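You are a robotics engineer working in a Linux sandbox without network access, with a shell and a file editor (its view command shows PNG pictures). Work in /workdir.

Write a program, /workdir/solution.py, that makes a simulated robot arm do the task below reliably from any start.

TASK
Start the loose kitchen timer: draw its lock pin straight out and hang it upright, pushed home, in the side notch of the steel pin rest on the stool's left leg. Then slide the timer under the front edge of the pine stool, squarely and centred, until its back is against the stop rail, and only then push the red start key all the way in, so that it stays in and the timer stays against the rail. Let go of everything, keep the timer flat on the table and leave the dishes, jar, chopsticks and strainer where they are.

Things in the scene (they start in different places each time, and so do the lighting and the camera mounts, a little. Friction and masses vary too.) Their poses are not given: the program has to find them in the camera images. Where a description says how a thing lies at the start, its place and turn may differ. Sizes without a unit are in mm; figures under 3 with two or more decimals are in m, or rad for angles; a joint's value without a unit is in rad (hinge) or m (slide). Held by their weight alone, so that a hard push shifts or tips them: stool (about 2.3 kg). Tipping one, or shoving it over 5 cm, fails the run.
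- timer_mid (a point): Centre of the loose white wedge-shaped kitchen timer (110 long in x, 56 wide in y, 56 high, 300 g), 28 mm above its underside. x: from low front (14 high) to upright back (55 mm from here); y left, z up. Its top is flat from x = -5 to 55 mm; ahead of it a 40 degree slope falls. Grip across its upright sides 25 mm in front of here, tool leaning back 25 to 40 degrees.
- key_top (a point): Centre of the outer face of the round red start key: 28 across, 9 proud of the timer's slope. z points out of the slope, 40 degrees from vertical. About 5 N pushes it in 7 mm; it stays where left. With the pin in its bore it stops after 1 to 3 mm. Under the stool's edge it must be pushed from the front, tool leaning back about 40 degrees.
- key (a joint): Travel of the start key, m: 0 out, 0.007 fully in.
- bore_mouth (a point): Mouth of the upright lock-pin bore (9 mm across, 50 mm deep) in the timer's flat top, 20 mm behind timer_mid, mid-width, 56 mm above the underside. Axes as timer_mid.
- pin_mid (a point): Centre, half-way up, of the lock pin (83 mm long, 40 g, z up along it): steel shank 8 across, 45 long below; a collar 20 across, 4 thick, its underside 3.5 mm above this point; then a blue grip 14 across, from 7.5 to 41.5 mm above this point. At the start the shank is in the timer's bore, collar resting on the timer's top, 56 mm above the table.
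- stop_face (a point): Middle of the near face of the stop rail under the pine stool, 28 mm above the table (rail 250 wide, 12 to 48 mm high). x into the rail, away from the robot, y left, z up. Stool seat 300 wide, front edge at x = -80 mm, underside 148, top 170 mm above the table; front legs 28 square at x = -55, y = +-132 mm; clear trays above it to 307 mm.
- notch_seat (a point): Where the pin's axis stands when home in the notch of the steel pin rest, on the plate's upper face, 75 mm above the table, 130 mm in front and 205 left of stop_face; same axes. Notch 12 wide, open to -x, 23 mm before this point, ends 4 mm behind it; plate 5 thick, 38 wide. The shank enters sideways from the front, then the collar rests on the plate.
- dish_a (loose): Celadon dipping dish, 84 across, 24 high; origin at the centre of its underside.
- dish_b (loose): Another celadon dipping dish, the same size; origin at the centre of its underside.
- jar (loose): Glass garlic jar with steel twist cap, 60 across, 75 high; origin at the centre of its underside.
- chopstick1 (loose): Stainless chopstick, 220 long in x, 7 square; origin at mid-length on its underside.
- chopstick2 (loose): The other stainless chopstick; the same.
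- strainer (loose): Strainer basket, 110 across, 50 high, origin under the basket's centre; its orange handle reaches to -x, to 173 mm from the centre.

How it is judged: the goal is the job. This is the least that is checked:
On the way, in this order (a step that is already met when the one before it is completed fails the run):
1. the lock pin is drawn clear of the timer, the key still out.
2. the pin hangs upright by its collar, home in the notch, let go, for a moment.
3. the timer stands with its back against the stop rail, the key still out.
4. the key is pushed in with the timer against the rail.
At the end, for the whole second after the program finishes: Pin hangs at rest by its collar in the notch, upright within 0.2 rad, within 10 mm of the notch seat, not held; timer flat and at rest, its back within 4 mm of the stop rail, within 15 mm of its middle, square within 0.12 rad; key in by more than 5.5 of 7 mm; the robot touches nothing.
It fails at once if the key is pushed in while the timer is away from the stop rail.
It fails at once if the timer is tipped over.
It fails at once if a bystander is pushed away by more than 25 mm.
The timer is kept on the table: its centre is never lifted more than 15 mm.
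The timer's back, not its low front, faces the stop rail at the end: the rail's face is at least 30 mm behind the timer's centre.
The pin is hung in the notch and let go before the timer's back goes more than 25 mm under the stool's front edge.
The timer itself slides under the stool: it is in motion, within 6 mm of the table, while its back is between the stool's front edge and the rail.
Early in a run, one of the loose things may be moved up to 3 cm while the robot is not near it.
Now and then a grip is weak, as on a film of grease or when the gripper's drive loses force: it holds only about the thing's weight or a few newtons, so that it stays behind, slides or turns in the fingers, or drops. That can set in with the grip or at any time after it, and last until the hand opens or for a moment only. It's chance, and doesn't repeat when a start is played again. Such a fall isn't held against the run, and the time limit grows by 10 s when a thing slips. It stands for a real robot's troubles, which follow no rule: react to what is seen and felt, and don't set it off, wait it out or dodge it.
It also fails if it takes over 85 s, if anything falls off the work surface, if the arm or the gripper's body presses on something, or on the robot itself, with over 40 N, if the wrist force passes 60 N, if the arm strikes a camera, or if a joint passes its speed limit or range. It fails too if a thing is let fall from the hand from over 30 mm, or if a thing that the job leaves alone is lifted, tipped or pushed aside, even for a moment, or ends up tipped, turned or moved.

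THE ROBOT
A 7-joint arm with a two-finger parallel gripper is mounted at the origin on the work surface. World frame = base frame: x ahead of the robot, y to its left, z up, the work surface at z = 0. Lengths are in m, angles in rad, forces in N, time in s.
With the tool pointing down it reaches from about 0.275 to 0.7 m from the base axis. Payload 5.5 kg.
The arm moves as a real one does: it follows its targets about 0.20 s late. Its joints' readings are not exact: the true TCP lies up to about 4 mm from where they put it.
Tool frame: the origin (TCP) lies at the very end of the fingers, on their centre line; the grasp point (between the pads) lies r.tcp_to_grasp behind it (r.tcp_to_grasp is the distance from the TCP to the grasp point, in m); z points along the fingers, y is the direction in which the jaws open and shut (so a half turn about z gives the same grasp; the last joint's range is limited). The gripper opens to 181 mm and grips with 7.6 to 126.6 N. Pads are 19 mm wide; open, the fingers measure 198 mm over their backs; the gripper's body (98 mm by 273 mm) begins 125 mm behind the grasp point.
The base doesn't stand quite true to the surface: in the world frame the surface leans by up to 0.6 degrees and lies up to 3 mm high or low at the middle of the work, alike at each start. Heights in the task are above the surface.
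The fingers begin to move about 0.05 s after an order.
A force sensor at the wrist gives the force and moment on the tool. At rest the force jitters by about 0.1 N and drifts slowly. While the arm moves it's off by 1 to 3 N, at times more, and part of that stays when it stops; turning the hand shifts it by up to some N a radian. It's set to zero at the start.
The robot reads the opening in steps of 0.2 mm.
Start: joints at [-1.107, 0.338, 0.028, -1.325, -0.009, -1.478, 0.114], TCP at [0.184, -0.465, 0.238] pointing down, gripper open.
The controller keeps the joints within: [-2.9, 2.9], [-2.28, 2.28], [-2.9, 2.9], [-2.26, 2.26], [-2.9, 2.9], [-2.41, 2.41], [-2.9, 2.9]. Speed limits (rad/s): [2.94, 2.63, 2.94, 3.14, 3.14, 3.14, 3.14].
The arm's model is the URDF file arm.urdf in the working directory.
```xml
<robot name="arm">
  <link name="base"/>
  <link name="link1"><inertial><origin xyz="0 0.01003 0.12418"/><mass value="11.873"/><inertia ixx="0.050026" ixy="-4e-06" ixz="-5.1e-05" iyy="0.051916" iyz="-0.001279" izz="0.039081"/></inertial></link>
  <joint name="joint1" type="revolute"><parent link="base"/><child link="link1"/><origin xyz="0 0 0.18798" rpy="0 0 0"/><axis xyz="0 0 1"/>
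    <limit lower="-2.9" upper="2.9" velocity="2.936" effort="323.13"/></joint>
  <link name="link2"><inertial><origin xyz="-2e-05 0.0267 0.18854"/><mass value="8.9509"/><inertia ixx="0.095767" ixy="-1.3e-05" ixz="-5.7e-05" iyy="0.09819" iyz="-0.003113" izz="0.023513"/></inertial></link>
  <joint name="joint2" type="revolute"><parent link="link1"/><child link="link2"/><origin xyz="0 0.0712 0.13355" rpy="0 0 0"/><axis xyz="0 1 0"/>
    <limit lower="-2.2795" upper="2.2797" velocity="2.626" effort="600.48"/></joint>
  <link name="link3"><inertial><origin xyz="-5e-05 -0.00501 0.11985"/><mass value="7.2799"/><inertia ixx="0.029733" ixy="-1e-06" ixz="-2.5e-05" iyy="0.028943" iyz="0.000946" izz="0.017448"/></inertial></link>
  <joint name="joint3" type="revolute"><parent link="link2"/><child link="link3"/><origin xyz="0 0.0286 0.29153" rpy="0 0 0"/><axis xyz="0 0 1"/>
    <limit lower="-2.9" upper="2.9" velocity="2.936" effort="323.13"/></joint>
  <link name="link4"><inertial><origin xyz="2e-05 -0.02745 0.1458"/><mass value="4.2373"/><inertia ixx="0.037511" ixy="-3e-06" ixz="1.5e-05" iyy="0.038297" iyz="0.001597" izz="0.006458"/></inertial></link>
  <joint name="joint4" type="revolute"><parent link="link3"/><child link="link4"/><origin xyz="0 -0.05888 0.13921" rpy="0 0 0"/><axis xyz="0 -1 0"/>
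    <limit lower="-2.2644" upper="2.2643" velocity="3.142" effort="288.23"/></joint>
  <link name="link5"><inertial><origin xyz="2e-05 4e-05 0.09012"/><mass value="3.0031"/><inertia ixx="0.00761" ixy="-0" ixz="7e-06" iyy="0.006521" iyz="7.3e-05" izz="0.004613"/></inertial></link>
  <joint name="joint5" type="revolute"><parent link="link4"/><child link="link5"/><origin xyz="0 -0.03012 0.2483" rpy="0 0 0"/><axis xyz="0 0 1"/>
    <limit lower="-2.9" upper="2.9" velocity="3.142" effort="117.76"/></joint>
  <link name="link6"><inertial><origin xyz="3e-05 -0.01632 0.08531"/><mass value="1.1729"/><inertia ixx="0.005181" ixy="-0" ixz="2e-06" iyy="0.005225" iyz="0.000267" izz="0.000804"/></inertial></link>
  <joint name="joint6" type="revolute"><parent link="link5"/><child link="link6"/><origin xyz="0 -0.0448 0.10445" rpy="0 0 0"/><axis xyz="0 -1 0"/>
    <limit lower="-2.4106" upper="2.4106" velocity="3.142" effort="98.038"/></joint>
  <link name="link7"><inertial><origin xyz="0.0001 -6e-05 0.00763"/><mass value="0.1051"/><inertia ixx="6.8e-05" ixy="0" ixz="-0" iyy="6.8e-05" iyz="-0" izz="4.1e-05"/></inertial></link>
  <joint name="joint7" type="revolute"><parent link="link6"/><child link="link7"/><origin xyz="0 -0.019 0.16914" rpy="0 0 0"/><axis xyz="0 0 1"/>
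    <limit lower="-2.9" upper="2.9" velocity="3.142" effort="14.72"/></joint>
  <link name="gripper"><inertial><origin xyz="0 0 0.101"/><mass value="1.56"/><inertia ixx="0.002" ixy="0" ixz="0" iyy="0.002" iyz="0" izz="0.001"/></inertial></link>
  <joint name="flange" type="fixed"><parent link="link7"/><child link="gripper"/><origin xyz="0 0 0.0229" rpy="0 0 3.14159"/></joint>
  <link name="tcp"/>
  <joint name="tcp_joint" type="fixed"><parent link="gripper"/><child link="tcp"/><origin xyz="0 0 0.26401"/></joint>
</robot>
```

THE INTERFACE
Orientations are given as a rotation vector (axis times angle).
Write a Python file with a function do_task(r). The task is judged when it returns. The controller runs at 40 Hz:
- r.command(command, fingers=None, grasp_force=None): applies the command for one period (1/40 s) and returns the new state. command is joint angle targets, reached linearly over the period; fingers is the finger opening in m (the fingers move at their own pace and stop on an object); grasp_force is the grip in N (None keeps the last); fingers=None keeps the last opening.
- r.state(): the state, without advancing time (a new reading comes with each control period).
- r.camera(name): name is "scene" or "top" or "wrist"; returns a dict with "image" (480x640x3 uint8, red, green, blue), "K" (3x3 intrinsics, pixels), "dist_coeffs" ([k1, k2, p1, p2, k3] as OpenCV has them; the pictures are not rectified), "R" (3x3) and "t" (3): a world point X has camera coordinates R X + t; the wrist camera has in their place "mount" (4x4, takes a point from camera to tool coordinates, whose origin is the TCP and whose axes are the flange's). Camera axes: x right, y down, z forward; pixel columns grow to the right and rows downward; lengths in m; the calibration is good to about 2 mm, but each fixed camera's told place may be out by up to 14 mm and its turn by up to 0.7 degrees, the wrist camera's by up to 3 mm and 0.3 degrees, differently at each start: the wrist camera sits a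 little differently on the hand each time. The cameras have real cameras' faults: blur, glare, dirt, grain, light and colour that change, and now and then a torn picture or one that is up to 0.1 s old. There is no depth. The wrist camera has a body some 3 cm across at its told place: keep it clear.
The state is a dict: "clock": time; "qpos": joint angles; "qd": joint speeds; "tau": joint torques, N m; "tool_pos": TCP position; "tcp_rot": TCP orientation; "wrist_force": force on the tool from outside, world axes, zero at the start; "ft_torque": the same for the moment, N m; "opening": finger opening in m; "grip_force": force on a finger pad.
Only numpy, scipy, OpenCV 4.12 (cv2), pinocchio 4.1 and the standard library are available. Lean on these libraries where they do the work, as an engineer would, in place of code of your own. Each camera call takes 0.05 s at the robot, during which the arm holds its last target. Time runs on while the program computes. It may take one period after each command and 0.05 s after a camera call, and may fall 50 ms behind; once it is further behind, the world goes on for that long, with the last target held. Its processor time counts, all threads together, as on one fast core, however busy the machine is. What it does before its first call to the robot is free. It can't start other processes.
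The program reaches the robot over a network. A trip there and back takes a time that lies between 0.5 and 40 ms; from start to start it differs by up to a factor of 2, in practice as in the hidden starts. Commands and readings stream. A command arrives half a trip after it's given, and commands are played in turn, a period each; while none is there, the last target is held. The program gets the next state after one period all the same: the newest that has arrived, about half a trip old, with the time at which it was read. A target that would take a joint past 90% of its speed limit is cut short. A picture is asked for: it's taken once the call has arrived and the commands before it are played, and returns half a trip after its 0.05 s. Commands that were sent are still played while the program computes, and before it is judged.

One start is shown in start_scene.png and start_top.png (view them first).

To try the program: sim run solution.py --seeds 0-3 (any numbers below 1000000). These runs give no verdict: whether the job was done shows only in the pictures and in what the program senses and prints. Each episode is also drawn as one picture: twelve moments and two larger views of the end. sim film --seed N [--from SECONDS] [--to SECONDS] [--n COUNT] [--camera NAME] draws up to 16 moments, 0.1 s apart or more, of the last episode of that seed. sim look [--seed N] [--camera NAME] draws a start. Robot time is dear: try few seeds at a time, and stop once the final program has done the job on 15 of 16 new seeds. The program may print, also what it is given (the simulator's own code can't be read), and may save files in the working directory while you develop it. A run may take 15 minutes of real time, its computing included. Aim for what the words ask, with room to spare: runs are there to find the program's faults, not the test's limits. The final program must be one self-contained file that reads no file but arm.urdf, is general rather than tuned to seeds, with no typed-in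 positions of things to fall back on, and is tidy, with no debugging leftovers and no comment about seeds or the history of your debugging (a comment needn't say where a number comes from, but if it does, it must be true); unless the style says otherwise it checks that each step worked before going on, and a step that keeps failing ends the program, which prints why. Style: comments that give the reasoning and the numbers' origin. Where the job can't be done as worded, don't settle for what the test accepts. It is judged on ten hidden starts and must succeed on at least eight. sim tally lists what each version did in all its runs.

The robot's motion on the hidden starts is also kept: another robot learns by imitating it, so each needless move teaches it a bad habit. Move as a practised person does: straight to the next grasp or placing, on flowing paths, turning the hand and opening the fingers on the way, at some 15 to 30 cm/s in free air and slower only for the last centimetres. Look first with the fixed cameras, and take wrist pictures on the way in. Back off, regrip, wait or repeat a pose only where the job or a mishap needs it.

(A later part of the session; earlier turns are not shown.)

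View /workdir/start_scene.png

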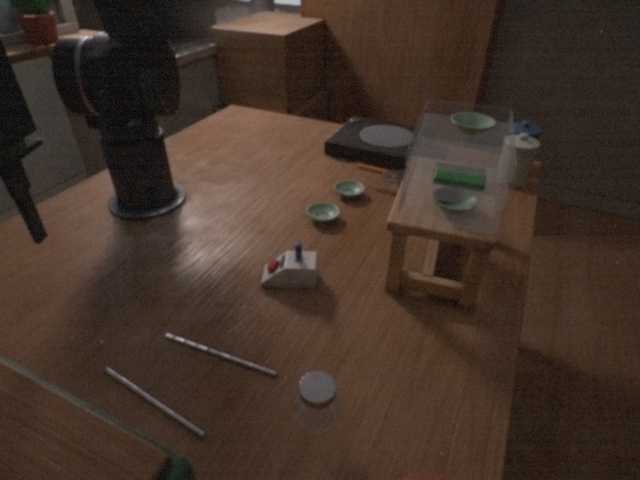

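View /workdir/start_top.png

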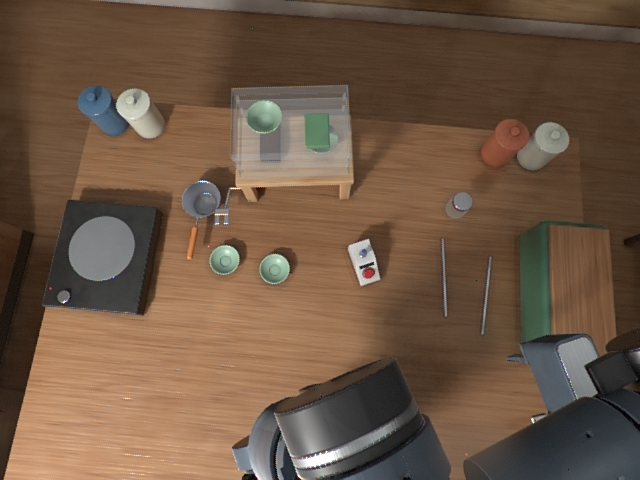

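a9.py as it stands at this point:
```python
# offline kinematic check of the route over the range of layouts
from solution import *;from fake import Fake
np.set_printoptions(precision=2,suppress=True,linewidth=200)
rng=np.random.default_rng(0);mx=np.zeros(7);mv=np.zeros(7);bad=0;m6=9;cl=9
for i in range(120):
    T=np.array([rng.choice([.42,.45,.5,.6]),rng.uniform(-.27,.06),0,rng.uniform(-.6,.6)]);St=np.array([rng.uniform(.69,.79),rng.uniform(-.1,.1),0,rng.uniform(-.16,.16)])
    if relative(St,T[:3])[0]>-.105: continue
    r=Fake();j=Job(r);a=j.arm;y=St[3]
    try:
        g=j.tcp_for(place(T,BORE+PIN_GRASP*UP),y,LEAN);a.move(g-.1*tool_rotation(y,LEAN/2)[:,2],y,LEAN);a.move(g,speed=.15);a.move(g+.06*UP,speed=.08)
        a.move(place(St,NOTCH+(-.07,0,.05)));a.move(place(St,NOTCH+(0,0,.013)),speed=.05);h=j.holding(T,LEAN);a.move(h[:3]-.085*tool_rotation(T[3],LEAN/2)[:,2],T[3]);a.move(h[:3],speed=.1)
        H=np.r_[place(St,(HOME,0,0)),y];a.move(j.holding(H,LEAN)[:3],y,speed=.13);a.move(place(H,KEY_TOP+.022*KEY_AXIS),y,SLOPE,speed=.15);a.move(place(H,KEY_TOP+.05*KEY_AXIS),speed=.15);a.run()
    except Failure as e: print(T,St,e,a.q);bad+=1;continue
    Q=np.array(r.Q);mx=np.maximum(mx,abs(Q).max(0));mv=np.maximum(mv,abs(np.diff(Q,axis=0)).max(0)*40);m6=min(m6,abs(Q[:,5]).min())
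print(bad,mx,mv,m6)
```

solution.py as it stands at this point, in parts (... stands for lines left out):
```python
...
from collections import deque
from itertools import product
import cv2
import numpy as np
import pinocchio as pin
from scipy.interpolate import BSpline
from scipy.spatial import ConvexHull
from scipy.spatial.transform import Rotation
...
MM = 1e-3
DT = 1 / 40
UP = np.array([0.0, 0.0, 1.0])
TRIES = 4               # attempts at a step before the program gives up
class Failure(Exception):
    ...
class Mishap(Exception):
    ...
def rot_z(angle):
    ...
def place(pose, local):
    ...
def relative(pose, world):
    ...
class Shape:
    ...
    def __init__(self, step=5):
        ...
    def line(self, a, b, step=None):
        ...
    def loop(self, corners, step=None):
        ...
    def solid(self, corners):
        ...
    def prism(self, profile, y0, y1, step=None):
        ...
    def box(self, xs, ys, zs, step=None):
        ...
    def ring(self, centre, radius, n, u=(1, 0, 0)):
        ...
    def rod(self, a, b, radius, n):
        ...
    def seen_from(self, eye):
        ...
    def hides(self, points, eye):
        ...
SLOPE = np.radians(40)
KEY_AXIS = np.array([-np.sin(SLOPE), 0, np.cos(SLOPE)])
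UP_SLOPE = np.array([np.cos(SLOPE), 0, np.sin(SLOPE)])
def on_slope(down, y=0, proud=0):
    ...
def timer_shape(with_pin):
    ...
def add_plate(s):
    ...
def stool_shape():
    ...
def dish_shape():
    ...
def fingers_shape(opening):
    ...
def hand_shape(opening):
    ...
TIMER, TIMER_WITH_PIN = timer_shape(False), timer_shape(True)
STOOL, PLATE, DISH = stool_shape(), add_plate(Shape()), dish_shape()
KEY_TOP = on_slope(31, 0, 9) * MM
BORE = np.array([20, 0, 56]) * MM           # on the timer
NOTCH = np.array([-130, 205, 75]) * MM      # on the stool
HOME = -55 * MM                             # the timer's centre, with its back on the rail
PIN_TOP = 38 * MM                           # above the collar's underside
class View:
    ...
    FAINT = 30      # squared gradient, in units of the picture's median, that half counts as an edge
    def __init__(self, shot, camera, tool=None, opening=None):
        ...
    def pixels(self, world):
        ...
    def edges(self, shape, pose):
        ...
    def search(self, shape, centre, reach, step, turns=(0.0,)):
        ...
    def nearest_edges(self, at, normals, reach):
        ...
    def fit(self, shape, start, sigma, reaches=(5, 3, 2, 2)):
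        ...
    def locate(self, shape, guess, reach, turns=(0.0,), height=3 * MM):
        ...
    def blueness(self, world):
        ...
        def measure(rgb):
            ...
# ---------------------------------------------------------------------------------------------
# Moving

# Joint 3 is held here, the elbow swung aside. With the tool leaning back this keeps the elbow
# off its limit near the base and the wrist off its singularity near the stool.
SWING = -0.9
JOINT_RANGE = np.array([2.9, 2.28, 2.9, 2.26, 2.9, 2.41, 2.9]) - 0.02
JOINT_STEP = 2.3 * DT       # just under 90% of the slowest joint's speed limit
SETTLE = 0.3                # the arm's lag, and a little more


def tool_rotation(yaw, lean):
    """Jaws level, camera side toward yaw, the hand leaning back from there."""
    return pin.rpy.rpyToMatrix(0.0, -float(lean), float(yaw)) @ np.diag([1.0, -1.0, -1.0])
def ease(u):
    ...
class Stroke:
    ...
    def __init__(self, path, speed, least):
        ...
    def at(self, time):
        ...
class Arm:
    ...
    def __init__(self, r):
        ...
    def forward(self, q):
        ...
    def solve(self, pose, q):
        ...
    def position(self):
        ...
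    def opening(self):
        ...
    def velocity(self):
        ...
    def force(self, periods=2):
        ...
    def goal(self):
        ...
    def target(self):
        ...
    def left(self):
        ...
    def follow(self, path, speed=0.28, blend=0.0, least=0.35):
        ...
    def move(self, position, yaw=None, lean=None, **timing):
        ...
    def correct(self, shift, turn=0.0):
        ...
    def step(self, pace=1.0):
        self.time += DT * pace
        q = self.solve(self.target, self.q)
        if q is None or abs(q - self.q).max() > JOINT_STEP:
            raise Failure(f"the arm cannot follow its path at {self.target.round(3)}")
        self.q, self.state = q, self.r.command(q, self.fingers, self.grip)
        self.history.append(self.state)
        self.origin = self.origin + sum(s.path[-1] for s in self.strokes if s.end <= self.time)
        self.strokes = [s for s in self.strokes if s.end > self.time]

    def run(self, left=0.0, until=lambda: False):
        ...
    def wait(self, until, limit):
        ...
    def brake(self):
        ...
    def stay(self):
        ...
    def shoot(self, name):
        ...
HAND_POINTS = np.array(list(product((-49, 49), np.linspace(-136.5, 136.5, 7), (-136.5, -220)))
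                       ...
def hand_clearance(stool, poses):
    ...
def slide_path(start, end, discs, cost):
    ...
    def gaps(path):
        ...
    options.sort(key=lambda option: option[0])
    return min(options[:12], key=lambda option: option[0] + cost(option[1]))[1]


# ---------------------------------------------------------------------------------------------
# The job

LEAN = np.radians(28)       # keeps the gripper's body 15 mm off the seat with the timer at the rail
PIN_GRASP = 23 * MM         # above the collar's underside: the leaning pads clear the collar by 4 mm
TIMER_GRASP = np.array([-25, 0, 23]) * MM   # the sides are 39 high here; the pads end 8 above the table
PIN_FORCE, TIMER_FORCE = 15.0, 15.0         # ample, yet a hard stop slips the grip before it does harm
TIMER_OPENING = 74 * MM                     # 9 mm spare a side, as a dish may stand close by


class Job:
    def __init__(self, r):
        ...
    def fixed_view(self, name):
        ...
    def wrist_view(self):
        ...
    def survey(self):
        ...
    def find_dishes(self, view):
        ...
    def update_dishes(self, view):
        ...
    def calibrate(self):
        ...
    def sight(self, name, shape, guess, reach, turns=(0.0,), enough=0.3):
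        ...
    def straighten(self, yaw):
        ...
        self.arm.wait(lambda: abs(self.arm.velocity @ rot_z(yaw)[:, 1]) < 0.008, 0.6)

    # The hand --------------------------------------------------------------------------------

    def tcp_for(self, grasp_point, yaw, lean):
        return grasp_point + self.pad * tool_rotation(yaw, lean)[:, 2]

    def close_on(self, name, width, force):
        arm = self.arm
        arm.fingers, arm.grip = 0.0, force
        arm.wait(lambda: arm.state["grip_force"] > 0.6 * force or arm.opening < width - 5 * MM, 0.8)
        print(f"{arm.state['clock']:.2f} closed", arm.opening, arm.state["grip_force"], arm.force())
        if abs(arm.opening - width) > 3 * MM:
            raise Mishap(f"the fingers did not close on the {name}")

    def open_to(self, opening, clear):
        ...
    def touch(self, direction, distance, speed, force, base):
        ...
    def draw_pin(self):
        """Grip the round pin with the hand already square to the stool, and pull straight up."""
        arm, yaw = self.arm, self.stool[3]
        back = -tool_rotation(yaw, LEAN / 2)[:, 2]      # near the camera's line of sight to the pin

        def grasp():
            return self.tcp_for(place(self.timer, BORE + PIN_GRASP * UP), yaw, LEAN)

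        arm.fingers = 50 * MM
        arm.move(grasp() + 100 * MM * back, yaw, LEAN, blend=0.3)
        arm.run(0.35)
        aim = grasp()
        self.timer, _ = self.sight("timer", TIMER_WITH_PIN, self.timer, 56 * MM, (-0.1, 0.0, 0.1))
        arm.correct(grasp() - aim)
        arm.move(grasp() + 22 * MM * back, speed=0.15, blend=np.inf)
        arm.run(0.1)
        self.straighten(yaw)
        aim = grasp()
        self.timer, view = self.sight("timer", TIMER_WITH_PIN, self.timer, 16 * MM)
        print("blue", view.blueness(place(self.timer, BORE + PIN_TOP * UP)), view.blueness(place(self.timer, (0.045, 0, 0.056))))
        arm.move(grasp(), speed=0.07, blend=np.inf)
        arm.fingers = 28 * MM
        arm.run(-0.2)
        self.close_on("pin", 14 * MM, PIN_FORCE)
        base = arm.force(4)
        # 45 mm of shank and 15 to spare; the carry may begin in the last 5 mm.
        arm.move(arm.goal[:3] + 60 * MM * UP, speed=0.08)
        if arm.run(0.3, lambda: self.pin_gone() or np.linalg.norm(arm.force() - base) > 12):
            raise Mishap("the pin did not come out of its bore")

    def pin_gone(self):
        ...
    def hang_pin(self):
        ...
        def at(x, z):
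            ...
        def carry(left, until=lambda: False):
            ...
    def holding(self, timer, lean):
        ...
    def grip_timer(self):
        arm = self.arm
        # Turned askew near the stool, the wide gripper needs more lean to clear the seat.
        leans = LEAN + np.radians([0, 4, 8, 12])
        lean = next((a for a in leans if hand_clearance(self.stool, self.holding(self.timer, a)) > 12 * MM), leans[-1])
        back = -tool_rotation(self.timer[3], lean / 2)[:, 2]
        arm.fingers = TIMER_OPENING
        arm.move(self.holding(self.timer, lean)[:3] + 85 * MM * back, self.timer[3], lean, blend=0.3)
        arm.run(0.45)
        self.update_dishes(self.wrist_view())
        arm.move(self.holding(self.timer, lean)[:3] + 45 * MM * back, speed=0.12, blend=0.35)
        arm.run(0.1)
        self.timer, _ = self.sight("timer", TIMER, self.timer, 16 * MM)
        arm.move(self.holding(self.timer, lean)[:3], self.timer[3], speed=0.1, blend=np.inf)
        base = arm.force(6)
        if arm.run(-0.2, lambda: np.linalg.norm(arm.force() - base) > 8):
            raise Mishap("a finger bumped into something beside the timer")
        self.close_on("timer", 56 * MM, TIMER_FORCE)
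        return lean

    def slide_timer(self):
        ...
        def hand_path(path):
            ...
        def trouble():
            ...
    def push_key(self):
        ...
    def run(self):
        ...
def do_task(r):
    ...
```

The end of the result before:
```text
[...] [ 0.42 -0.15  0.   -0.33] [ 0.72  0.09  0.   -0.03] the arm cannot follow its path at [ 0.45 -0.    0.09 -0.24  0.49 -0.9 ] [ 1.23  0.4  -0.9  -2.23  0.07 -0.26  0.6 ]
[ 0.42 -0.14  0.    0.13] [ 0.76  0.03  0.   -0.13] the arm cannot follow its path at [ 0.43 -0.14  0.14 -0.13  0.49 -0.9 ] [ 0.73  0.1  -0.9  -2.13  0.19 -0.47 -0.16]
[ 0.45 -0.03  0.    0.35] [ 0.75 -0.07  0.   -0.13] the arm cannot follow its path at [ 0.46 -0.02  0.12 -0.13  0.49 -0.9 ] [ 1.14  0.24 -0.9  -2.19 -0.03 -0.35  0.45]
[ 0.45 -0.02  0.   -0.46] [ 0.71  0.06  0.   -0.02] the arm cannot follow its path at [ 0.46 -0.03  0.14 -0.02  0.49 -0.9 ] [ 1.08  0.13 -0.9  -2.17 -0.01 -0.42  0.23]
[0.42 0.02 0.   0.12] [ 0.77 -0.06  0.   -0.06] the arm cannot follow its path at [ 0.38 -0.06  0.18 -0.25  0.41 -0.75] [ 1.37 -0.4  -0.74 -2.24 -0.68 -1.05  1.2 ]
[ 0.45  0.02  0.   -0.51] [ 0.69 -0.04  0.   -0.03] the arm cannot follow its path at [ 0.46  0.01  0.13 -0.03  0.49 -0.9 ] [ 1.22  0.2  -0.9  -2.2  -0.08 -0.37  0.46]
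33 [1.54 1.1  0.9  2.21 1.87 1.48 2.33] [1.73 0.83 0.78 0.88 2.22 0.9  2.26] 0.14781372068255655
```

```bash
cd /workdir; python - <<'E'
s=open('solution.py').read()
s=s.replace('''        self.time += DT * pace
        q = self.solve(self.target, self.q)
        if q is None or abs(q - self.q).max() > JOINT_STEP:
            raise Failure(f"the arm cannot follow its path at {self.target.round(3)}")
''','''        """One control period along the strokes, slowed if a joint would go too fast."""
        start = self.time
        for _ in range(4):
            self.time = start + DT * pace
            q = self.solve(self.target, self.q)
            if q is None:
                raise Failure(f"the hand pose {self.target.round(3)} is out of reach")
            haste = abs(q - self.q).max() / JOINT_STEP
            if haste <= 1:
                break
            pace *= 0.95 / haste
        else:
            raise Failure(f"the arm cannot follow its path at {self.target.round(3)}")
''')
s=s.replace("JOINT_STEP = 2.3 * DT       # just under 90% of the slowest joint's speed limit","JOINT_STEP = 1.8 * DT       # 70% of the slowest joint's speed limit")
s=s.replace('''        back = -tool_rotation(yaw, LEAN / 2)[:, 2]      # near the camera's line of sight to the pin

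        def grasp():
            return self.tcp_for(place(self.timer, BORE + PIN_GRASP * UP), yaw, LEAN)

        arm.fingers = 50 * MM
        arm.move(grasp() + 100 * MM * back, yaw, LEAN, blend=0.3)
''','''        # Little lean suits the arm near its base; near the stool it takes more to clear the seat,
        # with room for the top camera's error and for the timer having been moved.
        lean = self.least_lean(15, 45 * MM, lambda a: np.r_[place(self.timer, BORE), yaw, a])
        back = -tool_rotation(yaw, lean / 2)[:, 2]      # near the camera's line of sight to the pin

        def grasp():
            return self.tcp_for(place(self.timer, BORE + PIN_GRASP * UP), yaw, lean)

        arm.fingers = 50 * MM
        arm.move(grasp() + 100 * MM * back, yaw, lean, blend=0.3)
''')
s=s.replace('''    def close_on(self''','''    def least_lean(self, degrees, gap, hand):
        """The least lean, from `degrees` up to 40, at which hand(lean) keeps `gap` from the stool."""
        leans = np.radians(np.arange(degrees, 41))
        return next((a for a in leans if hand_clearance(self.stool, hand(a)) > gap), leans[-1])

    def close_on(self''')
s=s.replace('''        leans = LEAN + np.radians([0, 4, 8, 12])
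        lean = next((a for a in leans if hand_clearance(self.stool, self.holding(self.timer, a)) > 12 * MM), leans[-1])
        back = -tool_rotation(self.timer[3], lean / 2)[:, 2]
        arm.fingers = TIMER_OPENING
        arm.move(self.holding(self.timer, lean)[:3] + 85 * MM * back, self.timer[3], lean, blend=0.3)
''','''        lean = self.least_lean(TIMER_LEAN, 12 * MM, lambda a: self.holding(self.timer, a))
        back = -tool_rotation(self.timer[3], lean / 2)[:, 2]
        above = self.holding(self.timer, lean)[:3] + 85 * MM * back
        early = self.least_lean(15, 25 * MM, lambda a: np.r_[above, self.timer[3], a])
        arm.fingers = TIMER_OPENING
        arm.move(above, self.timer[3], max(early, lean - 0.12), blend=0.3)
''')
s=s.replace("+ 45 * MM * back, speed=0.12","+ 45 * MM * back, lean=lean, speed=0.12")
s=s.replace("LEAN = np.radians(28)       # keeps","TIMER_LEAN = 28             # degrees; keeps")
open('solution.py','w').write(s)
s=open('a9.py').read()
s=s.replace("g=j.tcp_for","j.stool=St;L=j.least_lean(15,.045,lambda a:np.r_[place(T,BORE),y,a]);g=j.tcp_for").replace("y,LEAN);a.move(g-.1*tool_rotation(y,LEAN/2)[:,2],y,LEAN)","y,L);a.move(g-.1*tool_rotation(y,L/2)[:,2],y,L)").replace("[:,2],T[3]);a.move(h[:3],speed=.1)","[:,2],T[3],LEAN-.12);a.move(h[:3]-.045*tool_rotation(T[3],LEAN/2)[:,2],lean=LEAN);a.move(h[:3],speed=.1)").replace("rng=np","import sys,solution;solution.SWING=float(sys.argv[1]);LEAN=np.radians(28);rng=np")
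open('a9.py','w').write(s)
E
for w in -0.9 -1.0 -1.1; do python a9.py $w; done
```

```text
[ 0.42 -0.09  0.   -0.24] [ 0.73 -0.09  0.   -0.12] the hand pose [ 0.38 -0.08  0.1  -0.24  0.37 -0.9 ] is out of reach [ 1.    0.18 -0.9  -2.24  0.02 -0.45  0.35]
[ 0.45 -0.01  0.   -0.31] [ 0.78 -0.09  0.   -0.05] the hand pose [ 0.42  0.    0.08 -0.31  0.43 -0.9 ] is out of reach [ 1.26  0.38 -0.9  -2.23  0.05 -0.36  0.71]
[ 0.45  0.04  0.   -0.05] [ 0.77 -0.    0.    0.01] the hand pose [ 0.41  0.04  0.07 -0.05  0.43 -0.9 ] is out of reach [ 1.29  0.34 -0.9  -2.24  0.2  -0.32  0.34]
[0.42 0.05 0.   0.07] [ 0.72 -0.05  0.    0.12] the hand pose [ 0.39  0.05  0.1   0.08  0.36 -0.9 ] is out of reach [ 1.33  0.18 -0.9  -2.23  0.02 -0.46  0.37]
[ 0.42  0.    0.   -0.59] [ 0.73 -0.08  0.    0.05] the hand pose [ 0.39  0.02  0.07 -0.59  0.46 -0.9 ] is out of reach [ 1.47  0.52 -0.9  -2.24 -0.06 -0.42  1.31]
[ 0.45  0.06  0.   -0.22] [0.71 0.08 0.   0.1 ] the hand pose [ 0.42  0.07  0.07 -0.22  0.46 -0.9 ] is out of reach [ 1.43  0.47 -0.9  -2.24  0.1  -0.3   0.77]
[ 0.42  0.01  0.   -0.09] [0.79 0.09 0.   0.  ] the hand pose [ 0.39  0.02  0.1  -0.09  0.36 -0.9 ] is out of reach [ 1.31  0.21 -0.9  -2.23 -0.04 -0.46  0.57]
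[ 0.42 -0.03  0.    0.18] [ 0.75 -0.09  0.   -0.08] the hand pose [ 0.39 -0.04  0.04  0.17  0.49 -0.9 ] is out of reach [ 0.48  0.42 -0.9  -2.24  1.33 -0.56 -1.64]
[ 0.45 -0.04  0.   -0.44] [0.72 0.04 0.   0.13] the hand pose [ 0.42 -0.03  0.07 -0.44  0.44 -0.9 ] is out of reach [ 1.21  0.43 -0.9  -2.22  0.06 -0.35  0.79]
[ 0.45 -0.03  0.   -0.5 ] [ 0.73  0.    0.   -0.02] the hand pose [ 0.42 -0.01  0.06 -0.5   0.47 -0.9 ] is out of reach [ 1.28  0.54 -0.9  -2.24  0.1  -0.29  0.92]
[0.42 0.   0.   0.18] [ 0.71  0.09  0.   -0.02] the hand pose [ 0.38 -0.    0.09  0.18  0.38 -0.9 ] is out of reach [ 1.07  0.13 -0.9  -2.23  0.21 -0.46 -0.16]
[ 0.42 -0.1   0.   -0.38] [ 0.72  0.01  0.   -0.11] the hand pose [ 0.39 -0.09  0.1  -0.38  0.37 -0.9 ] is out of reach [ 1.04  0.21 -0.9  -2.24 -0.06 -0.46  0.6 ]
[ 0.42  0.02  0.   -0.22] [0.74 0.02 0.   0.07] the hand pose [ 0.39  0.03  0.1  -0.21  0.36 -0.9 ] is out of reach [ 1.39  0.24 -0.9  -2.23 -0.12 -0.49  0.84]
[ 0.45  0.01  0.   -0.28] [0.76 0.01 0.   0.04] the hand pose [ 0.42  0.02  0.07 -0.28  0.44 -0.9 ] is out of reach [ 1.33  0.41 -0.9  -2.24  0.06 -0.34  0.74]
[ 0.42 -0.15  0.   -0.33] [ 0.72  0.09  0.   -0.03] the hand pose [ 0.39 -0.14  0.06 -0.33  0.47 -0.9 ] is out of reach [ 0.69  0.33 -0.9  -2.24  0.62 -0.29 -0.35]
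[ 0.45 -0.02  0.   -0.46] [ 0.71  0.06  0.   -0.02] the hand pose [ 0.42 -0.01  0.06 -0.46  0.47 -0.9 ] is out of reach [ 1.29  0.51 -0.9  -2.24  0.08 -0.3   0.9 ]
[0.42 0.02 0.   0.12] [ 0.77 -0.06  0.   -0.06] the hand pose [ 0.39  0.02  0.1   0.12  0.37 -0.9 ] is out of reach [ 1.2   0.15 -0.9  -2.23  0.1  -0.46  0.13]
17 [1.61 1.14 0.9  2.24 1.87 1.48 2.33] [1.43 1.   0.77 1.02 1.79 1.38 1.8 ] 0.14781308505326549
[ 0.42 -0.09  0.   -0.24] [ 0.73 -0.09  0.   -0.12] the hand pose [ 0.38 -0.08  0.09 -0.24  0.4  -1.  ] is out of reach [ 1.06  0.26 -1.   -2.24  0.22 -0.4   0.17]
[0.42 0.05 0.   0.07] [ 0.72 -0.05  0.    0.12] the hand pose [ 0.38  0.05  0.1   0.07  0.37 -1.  ] is out of reach [ 1.44  0.21 -1.   -2.24  0.09 -0.45  0.33]
[ 0.42  0.01  0.   -0.09] [0.79 0.09 0.   0.  ] the hand pose [ 0.39  0.02  0.1  -0.09  0.37 -1.  ] is out of reach [ 1.4   0.25 -1.   -2.23  0.06 -0.45  0.49]
[ 0.42 -0.03  0.    0.18] [ 0.75 -0.09  0.   -0.08] the hand pose [ 0.4  -0.04  0.02  0.17  0.49 -1.  ] is out of reach [ 0.44  0.63 -1.   -2.24  1.59 -0.75 -1.9 ]
[0.42 0.   0.   0.18] [ 0.71  0.09  0.   -0.02] the hand pose [ 0.39 -0.    0.06  0.18  0.47 -1.  ] is out of reach [ 0.92  0.34 -1.   -2.23  1.01 -0.43 -1.05]
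[ 0.42 -0.1   0.   -0.38] [ 0.72  0.01  0.   -0.11] the hand pose [ 0.39 -0.09  0.09 -0.38  0.4  -1.  ] is out of reach [ 1.09  0.31 -1.   -2.23  0.16 -0.41  0.4 ]
[ 0.42  0.02  0.   -0.22] [0.74 0.02 0.   0.07] the hand pose [ 0.38  0.03  0.1  -0.22  0.37 -1.  ] is out of reach [ 1.49  0.28 -1.   -2.24 -0.03 -0.48  0.78]
[0.42 0.02 0.   0.12] [ 0.77 -0.06  0.   -0.06] the hand pose [ 0.38  0.01  0.09  0.12  0.37 -1.  ] is out of reach [ 1.3   0.17 -1.   -2.24  0.15 -0.45  0.09]
8 [1.64 1.18 1.   2.23 1.9  1.48 2.37] [1.49 1.22 0.86 1.   1.79 1.36 1.8 ] 0.24614005036047953
[ 0.42 -0.09  0.   -0.24] [ 0.73 -0.09  0.   -0.12] the hand pose [ 0.39 -0.08  0.06 -0.24  0.49 -1.1 ] is out of reach [ 0.91  0.5  -1.1  -2.24  1.17 -0.37 -0.84]
[0.42 0.05 0.   0.07] [ 0.72 -0.05  0.    0.12] the hand pose [ 0.39  0.05  0.07  0.07  0.44 -1.1 ] is out of reach [ 1.41  0.4  -1.1  -2.23  0.63 -0.37 -0.21]
[ 0.42  0.01  0.   -0.09] [0.79 0.09 0.   0.  ] the hand pose [ 0.38  0.01  0.09 -0.09  0.4  -1.1 ] is out of reach [ 1.44  0.35 -1.1  -2.24  0.32 -0.41  0.24]
[0.42 0.   0.   0.18] [ 0.71  0.09  0.   -0.02] the hand pose [ 0.39 -0.    0.05  0.18  0.49 -1.1 ] is out of reach [ 0.78  0.53 -1.1  -2.24  1.44 -0.62 -1.56]
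[ 0.42  0.02  0.   -0.22] [0.74 0.02 0.   0.07] the hand pose [ 0.39  0.02  0.07 -0.22  0.43 -1.1 ] is out of reach [ 1.5   0.49 -1.1  -2.24  0.43 -0.38  0.37]
[0.42 0.02 0.   0.12] [ 0.77 -0.06  0.   -0.06] the hand pose [ 0.39  0.01  0.06  0.12  0.47 -1.1 ] is out of reach [ 1.12  0.42 -1.1  -2.23  1.06 -0.42 -0.9 ]
6 [1.64 1.22 1.1  2.24 1.93 1.5  2.41] [1.55 1.14 0.94 0.99 1.78 1.09 1.8 ] 0.32394307392039223
```

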